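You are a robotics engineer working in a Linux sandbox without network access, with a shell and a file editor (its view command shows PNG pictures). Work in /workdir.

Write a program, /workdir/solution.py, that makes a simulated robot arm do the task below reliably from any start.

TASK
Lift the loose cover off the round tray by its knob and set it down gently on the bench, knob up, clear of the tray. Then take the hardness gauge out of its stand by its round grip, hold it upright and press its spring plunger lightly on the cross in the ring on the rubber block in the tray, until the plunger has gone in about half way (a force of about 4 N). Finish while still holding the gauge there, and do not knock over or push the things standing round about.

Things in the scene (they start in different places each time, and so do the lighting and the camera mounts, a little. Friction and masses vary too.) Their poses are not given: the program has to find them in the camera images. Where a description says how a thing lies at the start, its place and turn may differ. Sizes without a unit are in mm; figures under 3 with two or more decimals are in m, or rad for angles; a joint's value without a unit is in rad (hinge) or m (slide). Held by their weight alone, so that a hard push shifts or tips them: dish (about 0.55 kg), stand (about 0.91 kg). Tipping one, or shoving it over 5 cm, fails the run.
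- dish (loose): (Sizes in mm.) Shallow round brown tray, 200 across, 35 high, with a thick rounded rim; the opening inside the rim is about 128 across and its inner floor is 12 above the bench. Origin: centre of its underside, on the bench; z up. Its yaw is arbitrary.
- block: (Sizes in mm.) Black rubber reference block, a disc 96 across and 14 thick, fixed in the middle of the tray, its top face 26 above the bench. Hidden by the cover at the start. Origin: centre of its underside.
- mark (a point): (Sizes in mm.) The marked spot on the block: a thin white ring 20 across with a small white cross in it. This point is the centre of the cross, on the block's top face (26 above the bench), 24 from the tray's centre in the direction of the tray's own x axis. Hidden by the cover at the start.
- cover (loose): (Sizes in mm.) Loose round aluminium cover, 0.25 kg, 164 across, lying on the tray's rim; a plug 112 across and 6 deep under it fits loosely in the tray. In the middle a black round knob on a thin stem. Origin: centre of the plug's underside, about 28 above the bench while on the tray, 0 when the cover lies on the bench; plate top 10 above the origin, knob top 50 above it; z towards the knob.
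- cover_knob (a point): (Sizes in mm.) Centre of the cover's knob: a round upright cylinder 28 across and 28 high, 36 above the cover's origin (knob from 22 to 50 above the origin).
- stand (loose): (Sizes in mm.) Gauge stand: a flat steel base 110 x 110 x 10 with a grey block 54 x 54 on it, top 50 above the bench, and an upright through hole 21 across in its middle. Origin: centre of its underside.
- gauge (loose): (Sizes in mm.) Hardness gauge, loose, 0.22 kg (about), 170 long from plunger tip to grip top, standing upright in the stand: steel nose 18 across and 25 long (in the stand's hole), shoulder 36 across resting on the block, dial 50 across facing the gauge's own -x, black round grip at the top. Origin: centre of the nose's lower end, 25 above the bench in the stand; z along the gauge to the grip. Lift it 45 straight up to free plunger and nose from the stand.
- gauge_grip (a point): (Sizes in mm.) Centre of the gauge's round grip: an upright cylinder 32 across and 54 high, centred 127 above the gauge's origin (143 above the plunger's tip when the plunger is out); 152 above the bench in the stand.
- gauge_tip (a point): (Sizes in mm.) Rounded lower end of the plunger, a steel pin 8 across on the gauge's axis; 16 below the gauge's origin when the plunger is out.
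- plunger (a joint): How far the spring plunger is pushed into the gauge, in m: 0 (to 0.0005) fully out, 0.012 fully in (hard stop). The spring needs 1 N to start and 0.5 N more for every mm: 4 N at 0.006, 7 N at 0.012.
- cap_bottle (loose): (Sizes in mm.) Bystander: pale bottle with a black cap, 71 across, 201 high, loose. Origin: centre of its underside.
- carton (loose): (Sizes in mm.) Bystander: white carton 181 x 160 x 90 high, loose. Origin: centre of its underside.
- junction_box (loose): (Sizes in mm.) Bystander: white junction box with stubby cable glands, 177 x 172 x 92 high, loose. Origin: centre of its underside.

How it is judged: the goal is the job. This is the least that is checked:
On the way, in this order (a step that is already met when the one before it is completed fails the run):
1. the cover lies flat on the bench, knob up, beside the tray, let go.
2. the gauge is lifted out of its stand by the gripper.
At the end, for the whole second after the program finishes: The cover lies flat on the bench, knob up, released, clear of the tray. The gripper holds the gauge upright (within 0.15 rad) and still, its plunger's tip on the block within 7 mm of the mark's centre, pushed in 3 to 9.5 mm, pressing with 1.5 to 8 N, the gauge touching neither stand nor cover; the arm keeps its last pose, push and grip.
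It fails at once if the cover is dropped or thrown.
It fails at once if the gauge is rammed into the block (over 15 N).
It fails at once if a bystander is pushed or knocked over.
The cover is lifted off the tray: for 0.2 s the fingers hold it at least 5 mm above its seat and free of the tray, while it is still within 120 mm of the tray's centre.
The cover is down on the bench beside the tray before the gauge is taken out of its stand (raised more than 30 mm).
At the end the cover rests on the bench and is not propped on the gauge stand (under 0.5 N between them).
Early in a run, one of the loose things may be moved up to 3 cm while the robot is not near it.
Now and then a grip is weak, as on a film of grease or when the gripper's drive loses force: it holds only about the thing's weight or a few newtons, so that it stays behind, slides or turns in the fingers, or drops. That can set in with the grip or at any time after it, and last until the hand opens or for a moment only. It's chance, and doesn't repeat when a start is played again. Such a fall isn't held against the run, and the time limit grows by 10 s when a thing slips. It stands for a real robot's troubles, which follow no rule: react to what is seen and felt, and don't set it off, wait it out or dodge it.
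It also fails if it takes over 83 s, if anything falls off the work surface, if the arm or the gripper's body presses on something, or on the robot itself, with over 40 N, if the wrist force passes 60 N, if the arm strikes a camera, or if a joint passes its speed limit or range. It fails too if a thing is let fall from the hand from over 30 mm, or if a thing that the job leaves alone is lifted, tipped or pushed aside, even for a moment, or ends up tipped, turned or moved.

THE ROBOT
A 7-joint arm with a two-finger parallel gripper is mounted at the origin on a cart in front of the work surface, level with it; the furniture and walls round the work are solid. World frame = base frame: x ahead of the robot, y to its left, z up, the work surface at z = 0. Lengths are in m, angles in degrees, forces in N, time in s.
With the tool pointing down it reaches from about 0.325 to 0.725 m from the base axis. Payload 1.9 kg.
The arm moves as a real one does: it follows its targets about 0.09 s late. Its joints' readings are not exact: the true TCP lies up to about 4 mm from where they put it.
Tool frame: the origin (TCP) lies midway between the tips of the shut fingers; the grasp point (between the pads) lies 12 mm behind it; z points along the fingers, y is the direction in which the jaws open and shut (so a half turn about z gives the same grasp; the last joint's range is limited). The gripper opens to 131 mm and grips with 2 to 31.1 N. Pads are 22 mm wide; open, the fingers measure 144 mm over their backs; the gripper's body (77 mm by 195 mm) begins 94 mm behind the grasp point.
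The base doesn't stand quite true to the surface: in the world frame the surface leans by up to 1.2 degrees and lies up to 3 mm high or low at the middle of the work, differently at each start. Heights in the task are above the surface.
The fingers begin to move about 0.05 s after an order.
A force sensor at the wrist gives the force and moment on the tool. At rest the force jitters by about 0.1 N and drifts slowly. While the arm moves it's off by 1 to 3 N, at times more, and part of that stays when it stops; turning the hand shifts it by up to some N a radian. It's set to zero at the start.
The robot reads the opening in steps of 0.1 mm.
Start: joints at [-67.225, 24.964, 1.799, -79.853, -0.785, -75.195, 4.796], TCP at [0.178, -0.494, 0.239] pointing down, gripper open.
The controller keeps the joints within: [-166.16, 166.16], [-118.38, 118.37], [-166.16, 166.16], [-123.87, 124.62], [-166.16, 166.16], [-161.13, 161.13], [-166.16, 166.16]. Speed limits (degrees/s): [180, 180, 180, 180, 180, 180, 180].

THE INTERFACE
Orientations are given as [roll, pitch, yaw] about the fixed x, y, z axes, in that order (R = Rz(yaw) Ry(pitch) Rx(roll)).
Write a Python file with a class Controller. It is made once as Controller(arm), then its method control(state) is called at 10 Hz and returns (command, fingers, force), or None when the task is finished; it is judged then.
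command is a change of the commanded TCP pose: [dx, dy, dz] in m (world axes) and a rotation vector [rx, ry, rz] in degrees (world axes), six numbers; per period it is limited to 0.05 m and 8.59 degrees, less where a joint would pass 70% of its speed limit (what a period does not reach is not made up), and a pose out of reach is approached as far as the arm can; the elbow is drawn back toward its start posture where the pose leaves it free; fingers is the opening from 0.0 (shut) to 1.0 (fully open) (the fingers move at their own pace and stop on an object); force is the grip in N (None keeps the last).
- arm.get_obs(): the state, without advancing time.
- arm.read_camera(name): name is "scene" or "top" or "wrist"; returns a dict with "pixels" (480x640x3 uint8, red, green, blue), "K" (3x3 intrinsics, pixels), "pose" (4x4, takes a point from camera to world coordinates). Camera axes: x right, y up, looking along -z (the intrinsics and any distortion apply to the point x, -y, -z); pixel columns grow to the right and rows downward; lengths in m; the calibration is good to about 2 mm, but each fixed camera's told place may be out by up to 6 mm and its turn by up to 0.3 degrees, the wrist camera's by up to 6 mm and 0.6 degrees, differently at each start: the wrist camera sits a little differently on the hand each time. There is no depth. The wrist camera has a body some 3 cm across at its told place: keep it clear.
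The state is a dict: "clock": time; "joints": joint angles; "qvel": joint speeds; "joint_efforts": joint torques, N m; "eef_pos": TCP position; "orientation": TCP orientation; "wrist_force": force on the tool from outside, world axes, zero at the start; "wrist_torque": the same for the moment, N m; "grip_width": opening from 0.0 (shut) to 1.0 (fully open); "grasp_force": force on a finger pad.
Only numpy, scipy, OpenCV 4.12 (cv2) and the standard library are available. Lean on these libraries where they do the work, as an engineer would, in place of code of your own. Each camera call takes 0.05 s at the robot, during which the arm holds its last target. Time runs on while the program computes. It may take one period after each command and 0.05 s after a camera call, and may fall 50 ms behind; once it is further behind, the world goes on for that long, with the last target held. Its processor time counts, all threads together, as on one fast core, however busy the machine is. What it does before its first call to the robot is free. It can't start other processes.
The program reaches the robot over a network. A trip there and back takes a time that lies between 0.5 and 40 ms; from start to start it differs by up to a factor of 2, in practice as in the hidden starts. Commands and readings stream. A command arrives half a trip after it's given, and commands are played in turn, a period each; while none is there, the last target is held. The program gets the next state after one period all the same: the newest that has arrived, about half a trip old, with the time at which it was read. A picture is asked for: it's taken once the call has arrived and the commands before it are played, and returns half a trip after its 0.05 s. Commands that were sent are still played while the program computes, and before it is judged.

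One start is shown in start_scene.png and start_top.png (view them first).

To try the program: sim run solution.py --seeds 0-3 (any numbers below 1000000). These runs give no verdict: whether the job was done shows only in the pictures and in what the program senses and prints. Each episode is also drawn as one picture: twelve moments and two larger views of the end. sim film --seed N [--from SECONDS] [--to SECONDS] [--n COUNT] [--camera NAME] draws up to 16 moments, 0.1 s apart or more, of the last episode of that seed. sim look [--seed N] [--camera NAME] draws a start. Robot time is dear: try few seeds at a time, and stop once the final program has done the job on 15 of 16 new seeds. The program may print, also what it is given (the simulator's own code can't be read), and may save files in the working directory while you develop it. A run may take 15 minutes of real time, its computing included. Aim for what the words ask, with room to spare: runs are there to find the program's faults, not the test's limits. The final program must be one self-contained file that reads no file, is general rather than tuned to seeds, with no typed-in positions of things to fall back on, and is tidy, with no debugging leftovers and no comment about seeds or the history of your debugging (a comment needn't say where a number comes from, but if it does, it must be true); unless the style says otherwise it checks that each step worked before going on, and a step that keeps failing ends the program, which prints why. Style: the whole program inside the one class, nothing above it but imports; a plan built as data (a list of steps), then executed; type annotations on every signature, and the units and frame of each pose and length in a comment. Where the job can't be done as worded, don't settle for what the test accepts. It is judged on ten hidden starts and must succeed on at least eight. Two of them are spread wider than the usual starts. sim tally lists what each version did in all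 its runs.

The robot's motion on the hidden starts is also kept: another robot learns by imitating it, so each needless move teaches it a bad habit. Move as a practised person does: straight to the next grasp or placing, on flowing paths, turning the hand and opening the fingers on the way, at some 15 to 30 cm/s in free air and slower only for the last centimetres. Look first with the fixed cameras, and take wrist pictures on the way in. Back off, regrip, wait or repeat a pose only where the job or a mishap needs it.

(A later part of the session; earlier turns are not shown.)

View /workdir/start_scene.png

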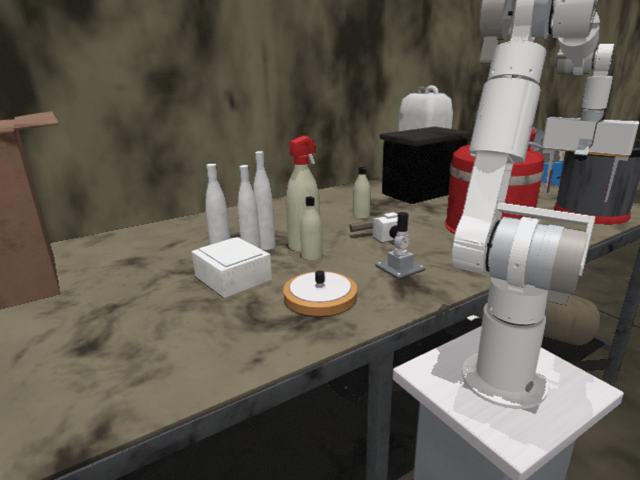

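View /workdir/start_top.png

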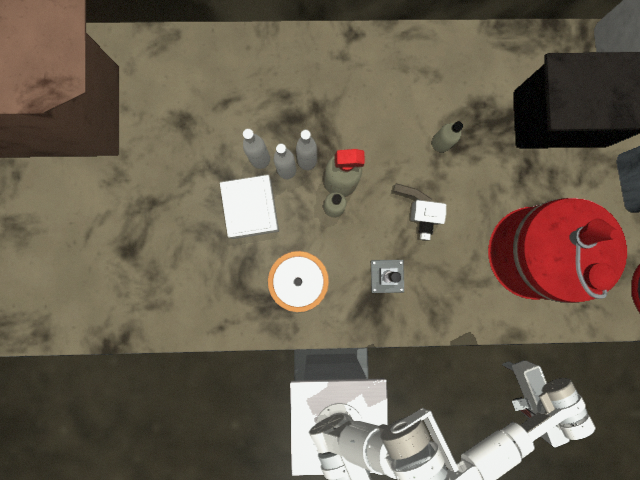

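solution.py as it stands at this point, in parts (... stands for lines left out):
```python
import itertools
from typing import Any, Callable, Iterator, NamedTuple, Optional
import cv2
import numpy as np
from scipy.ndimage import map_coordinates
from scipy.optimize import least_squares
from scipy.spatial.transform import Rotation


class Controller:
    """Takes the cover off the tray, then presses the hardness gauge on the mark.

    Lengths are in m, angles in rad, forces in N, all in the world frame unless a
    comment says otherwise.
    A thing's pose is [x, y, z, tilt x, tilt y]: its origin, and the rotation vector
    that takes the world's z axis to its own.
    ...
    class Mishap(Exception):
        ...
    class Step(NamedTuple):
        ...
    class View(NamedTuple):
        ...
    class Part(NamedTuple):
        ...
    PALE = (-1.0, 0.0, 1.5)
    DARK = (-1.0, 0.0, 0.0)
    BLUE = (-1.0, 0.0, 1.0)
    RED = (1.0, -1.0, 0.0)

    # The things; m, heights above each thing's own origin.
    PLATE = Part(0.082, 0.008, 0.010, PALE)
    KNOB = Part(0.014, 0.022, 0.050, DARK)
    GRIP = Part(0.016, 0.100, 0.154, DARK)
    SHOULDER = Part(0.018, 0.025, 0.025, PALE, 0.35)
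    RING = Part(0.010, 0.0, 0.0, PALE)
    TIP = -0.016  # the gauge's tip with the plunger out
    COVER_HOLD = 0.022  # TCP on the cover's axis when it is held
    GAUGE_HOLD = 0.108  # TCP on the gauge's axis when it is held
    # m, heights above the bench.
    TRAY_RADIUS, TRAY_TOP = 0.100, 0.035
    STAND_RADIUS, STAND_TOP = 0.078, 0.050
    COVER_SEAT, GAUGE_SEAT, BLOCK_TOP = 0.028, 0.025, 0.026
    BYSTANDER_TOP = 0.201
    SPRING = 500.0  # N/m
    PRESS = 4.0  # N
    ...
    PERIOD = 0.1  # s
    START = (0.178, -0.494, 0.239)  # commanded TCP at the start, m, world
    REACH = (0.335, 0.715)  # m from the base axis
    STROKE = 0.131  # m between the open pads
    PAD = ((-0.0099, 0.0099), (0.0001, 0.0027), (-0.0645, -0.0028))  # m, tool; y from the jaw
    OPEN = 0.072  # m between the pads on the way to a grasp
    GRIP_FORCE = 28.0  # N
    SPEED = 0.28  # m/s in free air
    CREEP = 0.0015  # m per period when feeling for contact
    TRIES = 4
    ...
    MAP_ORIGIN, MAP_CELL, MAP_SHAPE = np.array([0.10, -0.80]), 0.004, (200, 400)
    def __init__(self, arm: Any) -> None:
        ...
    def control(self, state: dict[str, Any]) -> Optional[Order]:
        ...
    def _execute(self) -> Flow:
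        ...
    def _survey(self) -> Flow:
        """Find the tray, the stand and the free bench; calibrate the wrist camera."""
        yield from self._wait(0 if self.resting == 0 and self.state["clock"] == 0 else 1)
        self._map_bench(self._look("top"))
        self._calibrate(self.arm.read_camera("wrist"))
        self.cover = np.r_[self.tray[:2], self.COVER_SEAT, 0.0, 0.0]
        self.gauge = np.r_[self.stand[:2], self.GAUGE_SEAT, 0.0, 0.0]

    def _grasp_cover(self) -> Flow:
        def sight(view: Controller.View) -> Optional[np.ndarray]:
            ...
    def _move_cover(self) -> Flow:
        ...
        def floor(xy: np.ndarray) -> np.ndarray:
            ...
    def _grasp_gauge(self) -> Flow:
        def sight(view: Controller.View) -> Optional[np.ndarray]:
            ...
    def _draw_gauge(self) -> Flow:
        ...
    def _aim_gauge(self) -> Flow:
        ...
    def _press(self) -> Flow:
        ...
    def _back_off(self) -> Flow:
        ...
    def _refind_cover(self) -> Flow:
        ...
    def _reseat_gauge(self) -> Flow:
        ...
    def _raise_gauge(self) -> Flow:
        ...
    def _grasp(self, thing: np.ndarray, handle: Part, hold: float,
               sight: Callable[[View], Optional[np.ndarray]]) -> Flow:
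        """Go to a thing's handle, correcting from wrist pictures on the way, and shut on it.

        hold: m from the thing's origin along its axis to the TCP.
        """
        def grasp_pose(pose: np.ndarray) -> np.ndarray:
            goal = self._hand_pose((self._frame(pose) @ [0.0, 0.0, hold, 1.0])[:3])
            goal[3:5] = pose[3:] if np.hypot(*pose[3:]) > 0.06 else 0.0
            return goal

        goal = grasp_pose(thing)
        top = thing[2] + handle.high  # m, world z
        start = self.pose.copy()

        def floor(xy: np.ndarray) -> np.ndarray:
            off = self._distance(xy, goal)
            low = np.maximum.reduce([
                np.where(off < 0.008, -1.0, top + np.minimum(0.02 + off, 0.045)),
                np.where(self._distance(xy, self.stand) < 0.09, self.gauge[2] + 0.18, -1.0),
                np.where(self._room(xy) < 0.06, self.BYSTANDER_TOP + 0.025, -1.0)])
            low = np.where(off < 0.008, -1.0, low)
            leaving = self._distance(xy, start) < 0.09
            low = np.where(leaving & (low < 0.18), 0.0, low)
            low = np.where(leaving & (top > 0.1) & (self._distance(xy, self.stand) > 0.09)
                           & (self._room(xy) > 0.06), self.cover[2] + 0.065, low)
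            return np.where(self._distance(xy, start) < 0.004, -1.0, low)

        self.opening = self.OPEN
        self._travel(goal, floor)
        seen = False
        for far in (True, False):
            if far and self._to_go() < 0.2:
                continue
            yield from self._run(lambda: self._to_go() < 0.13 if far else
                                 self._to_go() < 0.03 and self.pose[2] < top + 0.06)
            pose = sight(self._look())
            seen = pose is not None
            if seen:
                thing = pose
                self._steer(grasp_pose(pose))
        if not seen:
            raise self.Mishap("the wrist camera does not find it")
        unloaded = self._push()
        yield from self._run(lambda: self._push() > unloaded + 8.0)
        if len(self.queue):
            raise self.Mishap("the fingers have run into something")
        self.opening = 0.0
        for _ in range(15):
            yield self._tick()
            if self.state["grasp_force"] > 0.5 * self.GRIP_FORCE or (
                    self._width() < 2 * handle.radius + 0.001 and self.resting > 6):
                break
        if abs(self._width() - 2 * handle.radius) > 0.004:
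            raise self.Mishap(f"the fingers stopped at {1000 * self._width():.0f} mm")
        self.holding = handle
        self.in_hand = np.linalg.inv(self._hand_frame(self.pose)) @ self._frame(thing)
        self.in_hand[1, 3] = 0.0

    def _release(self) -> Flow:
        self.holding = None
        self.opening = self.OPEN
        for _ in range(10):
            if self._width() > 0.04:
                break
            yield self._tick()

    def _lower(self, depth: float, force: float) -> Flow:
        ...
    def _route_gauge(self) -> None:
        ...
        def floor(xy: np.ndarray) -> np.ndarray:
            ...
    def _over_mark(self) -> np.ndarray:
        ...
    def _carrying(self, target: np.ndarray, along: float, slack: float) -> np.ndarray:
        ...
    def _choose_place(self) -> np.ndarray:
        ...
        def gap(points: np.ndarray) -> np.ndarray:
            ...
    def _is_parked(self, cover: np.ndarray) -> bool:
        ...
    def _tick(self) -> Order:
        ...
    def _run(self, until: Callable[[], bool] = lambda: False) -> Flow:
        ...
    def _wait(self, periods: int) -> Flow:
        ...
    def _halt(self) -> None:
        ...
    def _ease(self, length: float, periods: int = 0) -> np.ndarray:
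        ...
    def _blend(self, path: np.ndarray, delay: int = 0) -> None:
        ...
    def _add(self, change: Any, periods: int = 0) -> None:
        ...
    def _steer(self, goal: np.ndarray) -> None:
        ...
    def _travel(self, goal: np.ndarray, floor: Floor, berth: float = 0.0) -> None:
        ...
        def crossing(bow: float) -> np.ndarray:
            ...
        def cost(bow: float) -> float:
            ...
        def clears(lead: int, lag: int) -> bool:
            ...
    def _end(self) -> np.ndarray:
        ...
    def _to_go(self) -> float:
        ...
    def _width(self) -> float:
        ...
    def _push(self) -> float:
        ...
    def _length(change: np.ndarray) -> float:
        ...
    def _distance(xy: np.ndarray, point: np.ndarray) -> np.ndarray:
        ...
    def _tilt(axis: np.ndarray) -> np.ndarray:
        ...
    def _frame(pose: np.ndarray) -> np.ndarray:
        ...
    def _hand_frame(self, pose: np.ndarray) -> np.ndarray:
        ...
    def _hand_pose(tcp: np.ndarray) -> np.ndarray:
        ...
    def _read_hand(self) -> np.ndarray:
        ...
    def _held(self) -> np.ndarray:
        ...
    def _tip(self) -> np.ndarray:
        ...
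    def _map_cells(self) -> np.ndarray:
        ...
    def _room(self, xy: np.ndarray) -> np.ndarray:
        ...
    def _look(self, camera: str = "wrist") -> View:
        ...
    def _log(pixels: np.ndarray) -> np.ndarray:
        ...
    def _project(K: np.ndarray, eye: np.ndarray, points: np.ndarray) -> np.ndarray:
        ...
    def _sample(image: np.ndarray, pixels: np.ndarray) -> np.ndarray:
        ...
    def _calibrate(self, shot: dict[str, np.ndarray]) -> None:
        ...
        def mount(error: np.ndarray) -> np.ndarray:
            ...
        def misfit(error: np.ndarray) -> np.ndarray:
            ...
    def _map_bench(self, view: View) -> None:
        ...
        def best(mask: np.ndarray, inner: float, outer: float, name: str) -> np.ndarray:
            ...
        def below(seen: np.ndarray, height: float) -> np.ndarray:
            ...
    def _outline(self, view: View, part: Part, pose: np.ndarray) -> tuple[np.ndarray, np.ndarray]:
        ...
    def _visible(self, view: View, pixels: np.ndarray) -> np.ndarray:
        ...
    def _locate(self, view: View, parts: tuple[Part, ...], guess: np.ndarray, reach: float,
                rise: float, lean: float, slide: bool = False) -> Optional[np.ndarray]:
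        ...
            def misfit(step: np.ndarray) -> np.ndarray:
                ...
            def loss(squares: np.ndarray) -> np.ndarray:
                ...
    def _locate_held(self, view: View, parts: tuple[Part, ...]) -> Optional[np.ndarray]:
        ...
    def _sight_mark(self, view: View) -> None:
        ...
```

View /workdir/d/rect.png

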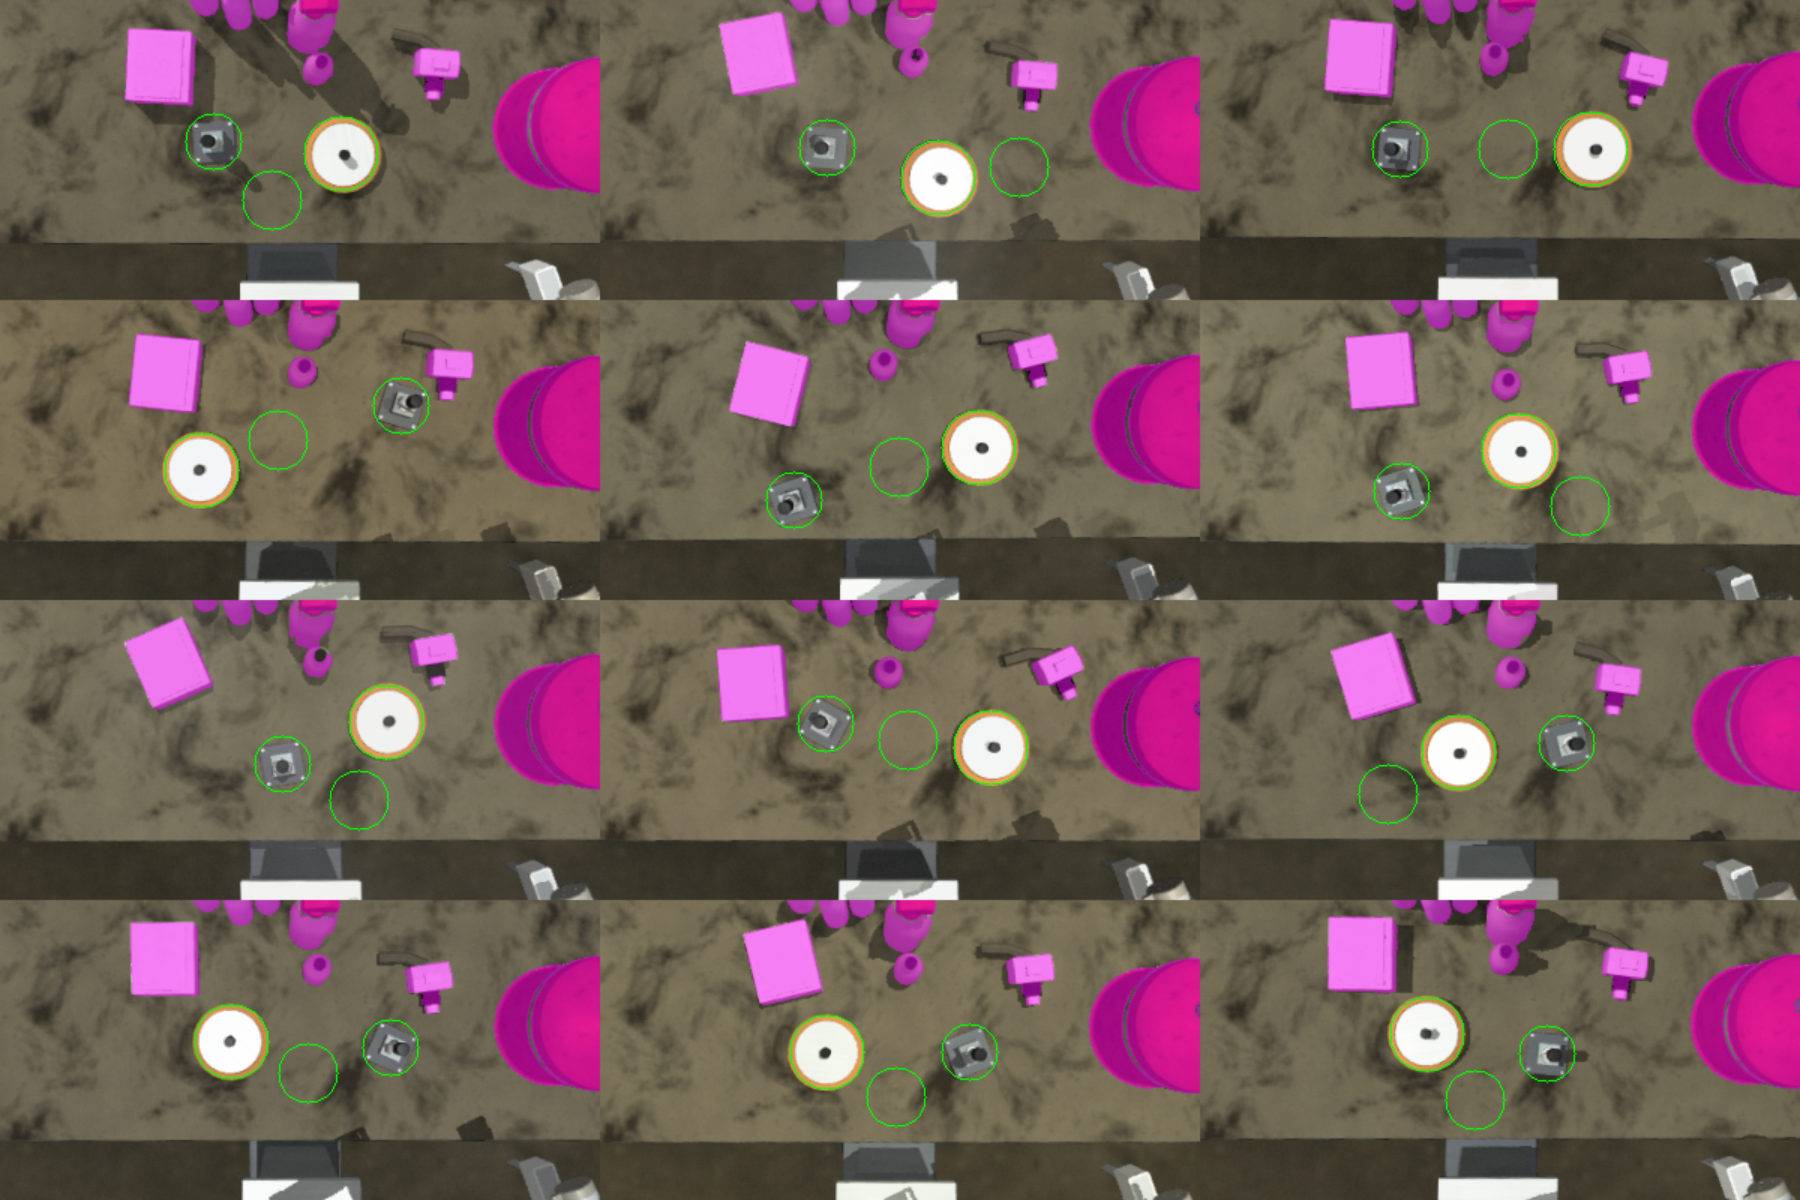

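```bash
cd /workdir; cat > off2.py <<'E'
import pickle,cv2,numpy as np,time
from scipy.optimize import least_squares
from solution import Controller as C
np.set_printoptions(precision=1,suppress=True,linewidth=200)
class Arm:
    def read_camera(s,n): return s.d[n]
a=Arm(); a.d=pickle.load(open('d/g0.pkl','rb')); c=C(a); c.state=a.d['st'];list(c._survey())
log,pics=pickle.load(open('d/ex.pkl','rb'))
def V(k):
    a.d={'wrist':pics[k]}; c.state=pics[k]['st']; return c._look()
tiles=[]
def tile(k,parts,pose):
    v=V(k);im=pics[k]['pixels'][...,::-1]
    U=[c._project(v.K,np.linalg.inv(c._frame(pose))@v.eye,c._outline(v,p,pose)[0]) for p in parts]
    o=(np.vstack(U).mean(0)-60).astype(int); t=cv2.resize(cv2.getRectSubPix(np.ascontiguousarray(im),(120,120),tuple((o+59.5).tolist())),None,fx=4,fy=4,interpolation=cv2.INTER_CUBIC)
    for u in np.vstack(U): cv2.circle(t,tuple(((u-o+.5)*4).astype(int).tolist()),1,(0,255,0),-1)
    tiles.append(t)
for k in(2,3,4,5,6):
    p=c._locate(V(k),(c.PLATE,),c.cover,.05,.008,.008);print(k,p*1e3)
    if k!=3: tile(k,(c.KNOB,),p)
for k in(14,15,16,17):
    p=c._locate(V(k),(c.GRIP,),c.gauge,.05,.008,.001);print(k,p*1e3);tile(k,(c.GRIP,c.SHOULDER),p)
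for k in(13,14,20,22): tile(k,(c.RING,),np.r_[.511,.175,.022,0,0])
cv2.imwrite('d/z.png',np.vstack([np.hstack(tiles[i:i+4]) for i in(0,4,8)]))
E
python3 off2.py
```

View /workdir/d/z.png

```text
2 [530.2 187.3  25.9   4.5   1.3]
3 [531.6 186.3  26.4   1.6  -2.8]
4 [532.3 185.   25.6  -1.    0.3]
5 [532.3 184.8  25.3  -1.3   1.1]
6 [532.3 184.7  25.2  -2.6   3.1]
14 [ 476.8 -144.2    3.9   -0.1   -0. ]
15 [ 474.2 -131.8    5.2    0.1    0.1]
16 [ 473.7 -131.9    6.2    0.1    0.1]
17 [ 473.8 -131.9    9.3    0.2    0. ]
```

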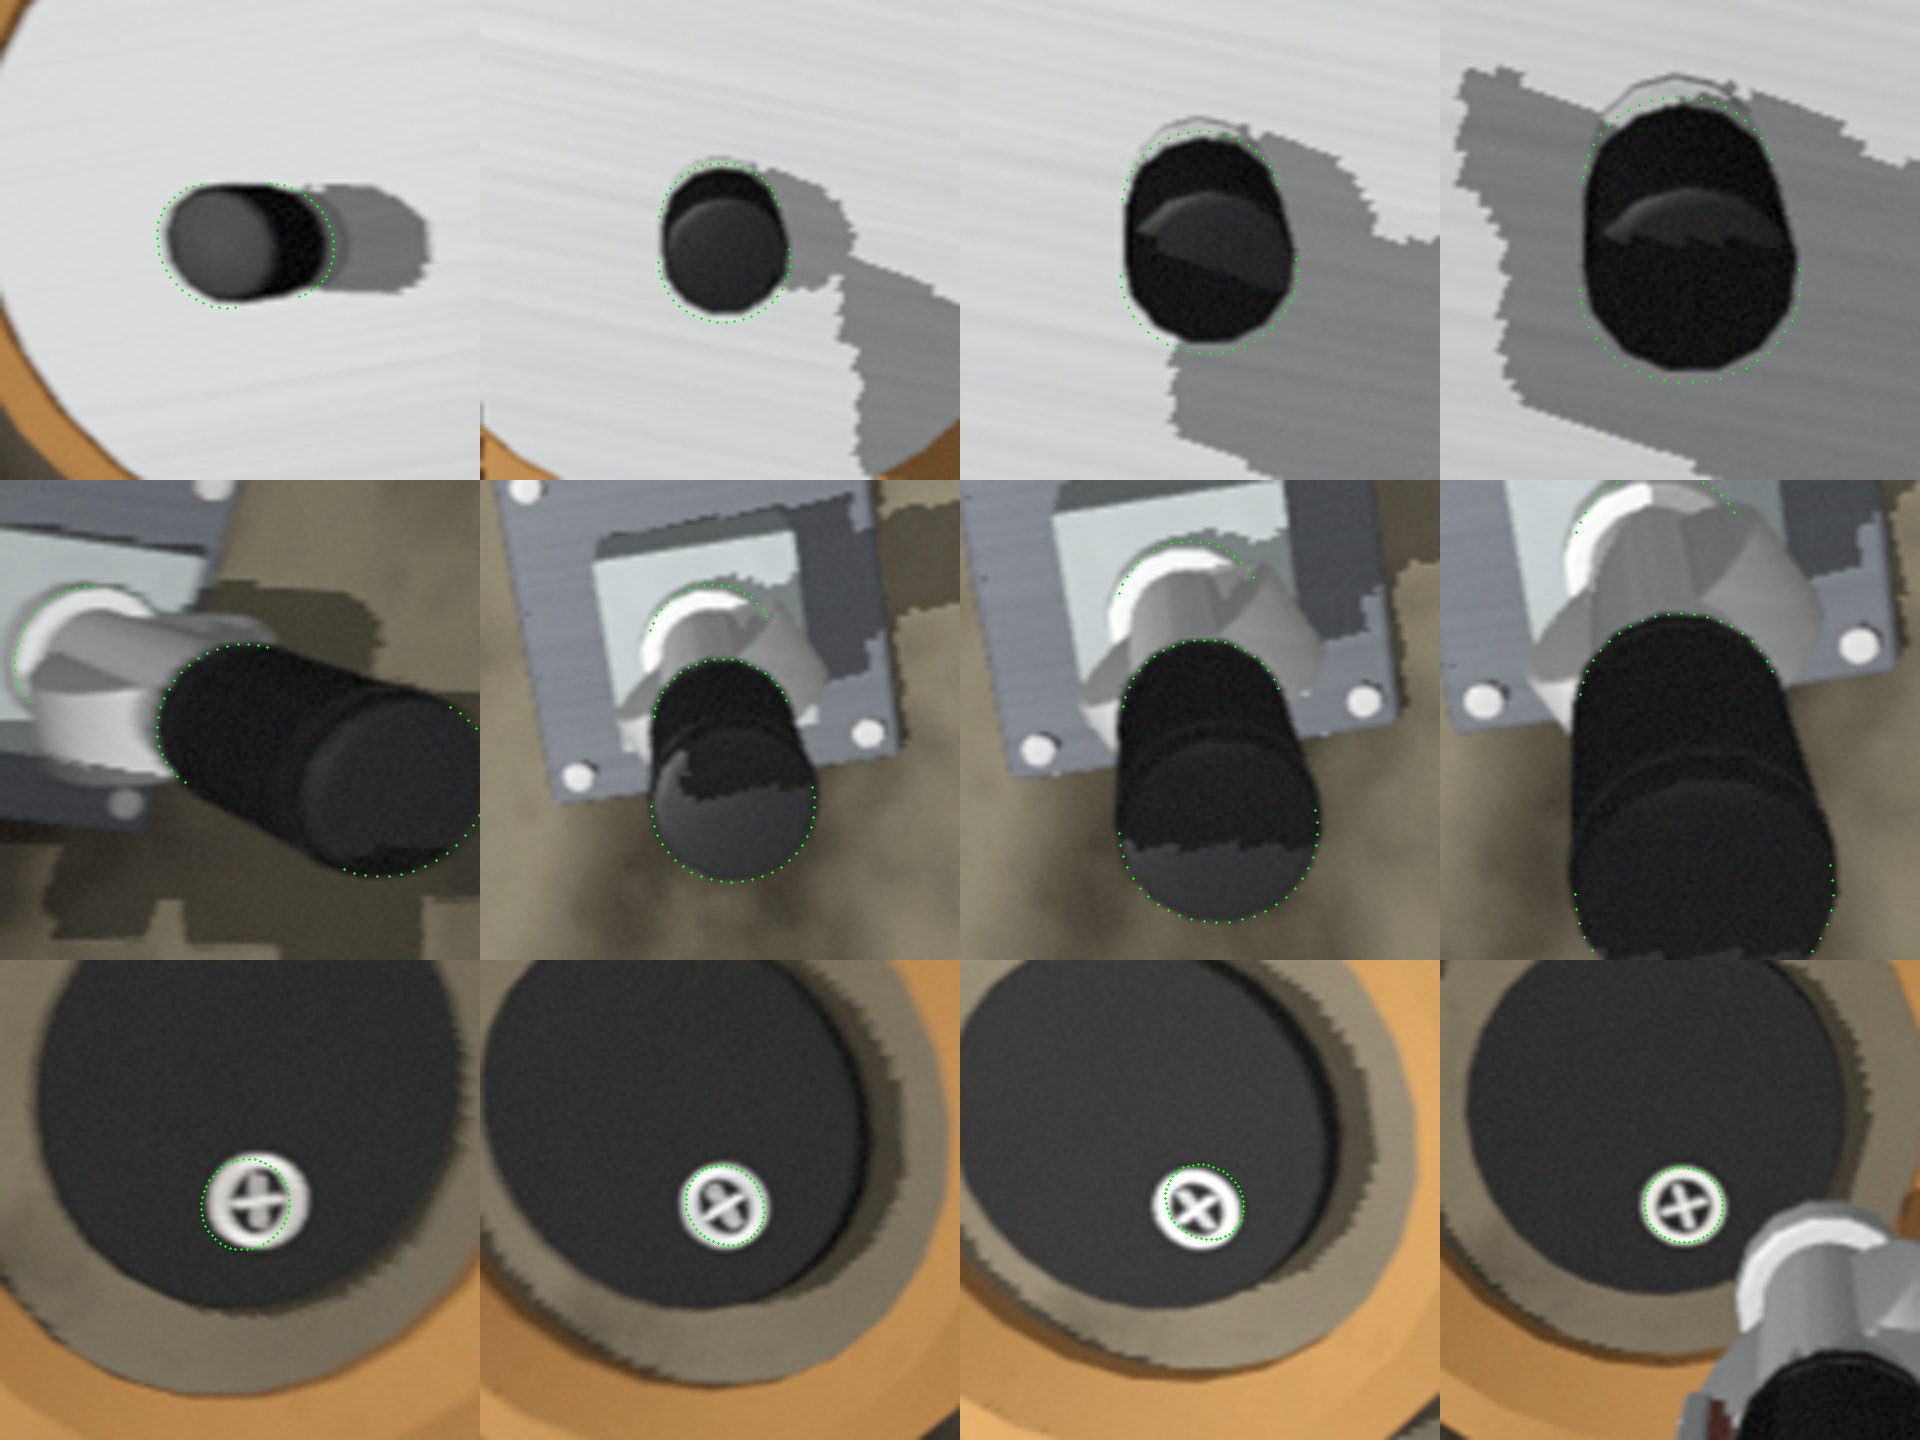

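```bash
cd /workdir; sed -n '1,/^def V/p' off2.py > off3.py; cat >> off3.py <<'E'
    a.d={'wrist':pics[k]}; c.state=pics[k]['st']; return c._look()
def edges(k,part,pose):
    v=V(k);P,N=c._outline(v,part,pose);u=c._project(v.K,np.linalg.inv(c._frame(pose))@v.eye,P)
    o=np.arange(-5,5.1,.25);pr=c._sample(cv2.transform(v.log,np.float32([part.tone])),u[:,None]+o[:,None]*N[:,None]);d=pr[:,:-8]-pr[:,8:]
    w=np.maximum(d-.6*d.max(1,keepdims=True),0)+1e-9;ok=c._visible(v,u)&(d.max(1)>.3)
    return v,P[ok],N[ok],(u+(w@o[4:-4]/w.sum(1))[:,None]*N)[ok]
def bundle(part,obs,z):
    E=[edges(k,part,p) for k,p in obs]
    def f(x):
        out=[]
        for i,(v,P,N,u) in enumerate(E):
            Q=P*[x[0]/part.radius/1e3,x[0]/part.radius/1e3,0];Q[:,2]=np.where(P[:,2]==part.low,x[1],x[2])/1e3
            out.append(((c._project(v.K,v.eye,Q+np.r_[x[3:5]/1e3,z])-u)*N).sum(1))
        return np.concatenate(out)
    s=least_squares(f,np.r_[part[:3],obs[0][1][:2]]*1e3,loss='soft_l1',f_scale=.5);print(np.round(s.x,2).tolist(),np.median(abs(s.fun)))
for ks in((15,16,17),(17,),(15,)):
  bundle(c.GRIP,[(k,c._locate(V(k),(c.GRIP,),c.gauge,.05,.008,.001)) for k in ks],.018)
bundle(c.KNOB,[(k,c._locate(V(k),(c.PLATE,),c.cover,.05,.008,.001)) for k in (3,4,5,6)],.0253)
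for k in(15,16,19):bundle(c.RING,[(k,np.r_[.51,.175,.0233,0,0])],.0233)
E
python3 off3.py
```

```text
[15.37, 103.43, 152.99, 478.98, -132.59] 0.2531867747520731
[14.81, 110.68, 158.62, 482.53, -133.02] 0.2666518539755806
[16.27, 97.72, 144.42, 476.27, -132.18] 0.19968390970690747
[12.82, 25.63, 50.25, 533.23, 185.15] 0.28822657062181783
[188.17, -6540.56, -0.0, -537.36, 5434.63] 0.11486867746078128
[10.6, 0.78, 0.0, 509.17, 175.77] 0.10569610382169671
[7.35, 110.47, -0.0, 528.63, 77.76] 0.11460305817853382
```

```bash
cd /workdir; python3 - <<'E'
s=open('solution.py').read()
def rep(a,b):
    global s
    assert a in s,a
    s=s.replace(a,b)
rep('''KNOB = Part(0.014, 0.022, 0.050, DARK)
    GRIP = Part(0.016, 0.100, 0.154, DARK)''','''KNOB = Part(0.0129, 0.0245, 0.0495, DARK)
    GRIP = Part(0.0154, 0.103, 0.153, DARK)''')
rep("RING = Part(0.010,","RING = Part(0.0108,")
rep('''        yield from self._wait(0 if self.resting == 0 and self.state["clock"] == 0 else 1)
        self._map_bench(self._look("top"))
        self._calibrate(self.arm.read_camera("wrist"))
''','''        self._calibrate(self.arm.read_camera("wrist"))
        self._map_bench(self._look("top"))
''')
rep('''self.GAUGE_SEAT, 0.0, 0.0]

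''','''self.GAUGE_SEAT, 0.0, 0.0]
        yield from ()

''')
a=s.index("            off = self._distance(xy, goal)\n            low =");b=s.index("        self.opening = self.OPEN\n        self._travel")
s=s[:a]+'''            off, to_gauge, room = self._distance(xy, goal), self._distance(xy, self.gauge), self._room(xy)
            low = np.maximum.reduce([
                np.where(off < 0.09, top + np.minimum(0.015 + off, 0.04), -1.0),
                np.where(self._distance(xy, self.cover) < 0.07, self.cover[2] + 0.06, -1.0),
                np.where(self._distance(xy, self.tray) < 0.16, self.tray[2] + 0.06, -1.0),
                np.where((to_gauge < 0.09) & (off > to_gauge + 0.01), self.gauge[2] + 0.185, -1.0),
                np.where(room < 0.06, self.BYSTANDER_TOP + 0.025, -1.0),
                np.where(np.minimum(room, to_gauge - 0.03) < 0.11, self.BYSTANDER_TOP - 0.09, -1.0)])
            return np.where((off < 0.008) | (self._distance(xy, start) < 0.012), -1.0, low)

'''+s[b:]
rep("2 * handle.radius + 0.001 and","2 * handle.radius + 0.003 and")
open('solution.py','w').write(s)
E
cat > mkdev.sh <<'E'
#!/bin/bash
sed 's/^class Controller:/class Base:/; s/Controller\./Base./g' solution.py > dev.py
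cat devtail.py >> dev.py
E
cat > devtail.py <<'E'

import pickle,os,time
class Controller(Base):
    def __init__(s,arm):
        s.L=[];s.P=[];s.t0=None
        class A:
            def read_camera(_,n):
                c=arm.read_camera(n); s.P.append(dict(c,name=n,st=s.state,i=len(s.L),in_hand=s.in_hand.copy())); return c
            def get_obs(_): return arm.get_obs()
        super().__init__(A())
        np.set_printoptions(precision=1,suppress=True,linewidth=200)
    def _locate(s,view,parts,guess,*a,**k):
        p=super()._locate(view,parts,guess,*a,**k)
        if os.path.exists('/workdir/verbose'): print('%.1f'%s.state['clock'],len(s.P)-1,[round(q.radius*1e3) for q in parts],None if p is None else p*1e3,np.round(getattr(s,'support',0),2)*100,'tcp',view.hand[:3,3]*1e3)
        s.P[-1].setdefault('fits',[]).append((None if p is None else [s._project(view.K,np.linalg.inv(s._frame(p))@view.eye,s._outline(view,q,p)[0]) for q in parts]))
        return p
    def control(s,st):
        c=super().control(st); s.L.append((st,s.pose.copy(),s.opening))
        if c is None:
            n='%d_%d'%(s.tray[0]*1e3,s.tray[1]*1e3); print('log',n)
            pickle.dump((s.L,s.P),open(f'/workdir/d/r{n}.pkl','wb'))
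        return c
E
cat > show.py <<'E'
import pickle,cv2,numpy as np,sys
np.set_printoptions(precision=1,suppress=True,linewidth=200)
L,P=pickle.load(open(f'd/r{sys.argv[1]}.pkl','rb'))
a,b=(float(x) for x in sys.argv[2:4]) if len(sys.argv)>2 else (0,0)
for i,(st,p,o) in enumerate(L):
    if a<=st['clock']<b: print(i,'%.2f'%st['clock'],p[:3]*1000,'act',st['eef_pos']*1000,'v%.0f'%(np.linalg.norm(p[:3]-L[i-1][1][:3])*1e3),st['wrist_force'],np.round(st['wrist_torque']*100),'%.1f %.1f'%(st['grip_width']*131,st['grasp_force']),'PIC'*sum(q['i']==i for q in P))
ims=[]
for k,c in enumerate(P):
    im=c['pixels'][...,::-1].copy(); cv2.putText(im,f"{k} t{c['st']['clock']:.1f}",(5,25),0,.8,(0,255,255),2)
    for f in c.get('fits',[]):
        for u in ([] if f is None else np.vstack(f)): cv2.circle(im,tuple(u.round().astype(int).tolist()),0,(0,255,0),-1)
    ims.append(im)
ims=ims[2:]
while len(ims)%4: ims.append(0*im)
cv2.imwrite('d/w.png',np.vstack([np.hstack(ims[i:i+4]) for i in range(0,len(ims),4)]))
E
chmod +x mkdev.sh; touch verbose; ./mkdev.sh; python3 off.py | tail -34; sim run dev.py --seeds 2
```

```text
12 cover [364.2 341.4   0.6   8.1   8.1] [100. 100.] 47 ms
13 cover [363.4 341.1   0.3  22.6  12. ] [100.  98.] 31 ms
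2 gauge [ 480.5 -132.6   16.2   -0.     0.2] [98.] 19 ms
14 gauge [ 480.1 -135.3   17.4   -0.1   -0. ] [100.] 20 ms
15 gauge [ 479.1 -132.4   18.6    0.1    0.1] [100.] 19 ms
16 gauge [ 478.7 -132.5   17.6    0.1    0.1] [96.] 20 ms
17 gauge [ 479.  -132.5   18.1    0.2    0. ] [98.] 23 ms
18 gauge [ 479.6 -129.6   18.1   -0.1    0.1] [100.] 22 ms
19 held [ 474.9 -129.7   86.6    2.8   62.2] [100.  61.] 18 ms
     [ -13.     1.6  131.7 1000. ]
20 held [497.4 -13.4  79.7  -6.2  23.3] [100.  67.] 17 ms
     [  -9.4    0.9  135.2 1000. ]
21 held [514.1  78.   75.8  -8.7  17.4] [100.  74.] 15 ms
     [  -8.9    0.6  135.7 1000. ]
22 held [524.  143.   73.   -7.6  15.3] [100.  89.] 12 ms
     [  -8.8    1.   136.1 1000. ]
23 held [533.2 185.   72.1 -13.7  11. ] [100. 100.] 12 ms
     [  -8.6    1.2  136.1 1000. ]
26 held [533.  185.2  52.2 -13.7  11.7] [100.  94.] 12 ms
     [  -8.6    1.2  136.  1000. ]
27 held [533.2 185.1  28.3 -14.6  11.8] [100. 100.] 12 ms
     [  -8.7    1.3  135.9 1000. ]
12 mark [513.5 174.1  26. ] [100.] 17 ms
13 mark [512.5 173.7  26. ] [100.] 18 ms
14 mark [511.2 173.5  26. ] [100.] 19 ms
15 mark [509.3 174.6  26. ] [100.] 19 ms
16 mark [509.3 174.4  26. ] [100.] 19 ms
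17 mark None [54.] 19 ms
19 mark [509.2 174.6  26. ] [100.] 19 ms
20 mark [510.2 175.3  26. ] [100.] 18 ms
21 mark [511.2 175.2  26. ] [100.] 18 ms
22 mark [512. 175.  26.] [100.] 19 ms
23 mark None [31.] 21 ms
26 mark None [29.] 17 ms
seed 2: ran (14.92 s)
  peaks (forces smoothed over 0.04 s; joint_speed as a share of its limit): {'wrist_N': 13.32, 'joint_speed': 0.28}
  printed:
    2.7 2 [82, 13] [531.2 186.9  25.3   6.9   5.4] [100. 100.] tcp [476.9  74.3 226.8]
    3.1 3 [82, 13] [532.1 186.1  24.5   0.2  14. ] [100. 100.] tcp [512.5 143.8 152.2]
    5.3 4 [82, 13] [402.4  79.8  64.3   0.9   7.7] [100. 100.] tcp [403.1  80.   86.4]
    6.9 5 [82, 13] [364.4  48.2  -3.7   9.4   5.7] [100.  98.] tcp [364.8  48.2  17.9]
    7.9 6 [15] [ 480.1 -135.4   15.    -0.1   -0.2] [100.] tcp [413.8 -20.7 198.9]
    8.3 7 [15] [ 478.8 -134.    13.9   -0.1   -0.1] [100.] tcp [456.9 -87.4 217.9]
    9.9 8 [15] [ 477.7 -133.4   39.5    1.7    1.4] [100.] tcp [ 478.2 -133.4  142.7]
    9.9 8 [11] None [54.] tcp [ 478.2 -133.4  142.7]
    10.8 9 [15, 18] [494.5 -19.2  88.4  13.5  21.3] [100.  94.] tcp [496.6 -20.5 190.4]
    10.8 9 [11] [509.6 176.5  22.6   0.    0. ] [100.] tcp [496.6 -20.5 190.4]
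    11.4 10 [15, 18] [500.1 102.3  83.7   4.2  22.6] [100. 100.] tcp [502.3 101.9 186. ]
    11.4 10 [11] [510.8 175.   22.5   0.    0. ] [100.] tcp [502.3 101.9 186. ]
    11.8 11 [15, 18] [508.3 173.   65.2   9.   19. ] [100.  72.] tcp [510.3 172.1 167.8]
    11.8 11 [11] [511.7 173.6  22.5  -0.   -0. ] [73.] tcp [510.3 172.1 167.8]
    13.5 12 [15, 18] [511.4 175.   32.5   4.8  12.7] [100.  83.] tcp [512.8 174.7 135.3]
    pressing with 4.2 N; seen: tip 0.4 mm from the cross, 6.1 mm in, lean 0.014 rad
    done: the gauge is pressed on the mark
    log 532_186
seed 2 drawn, picture: /workdir/pics/film_14_2.png
1 run
```

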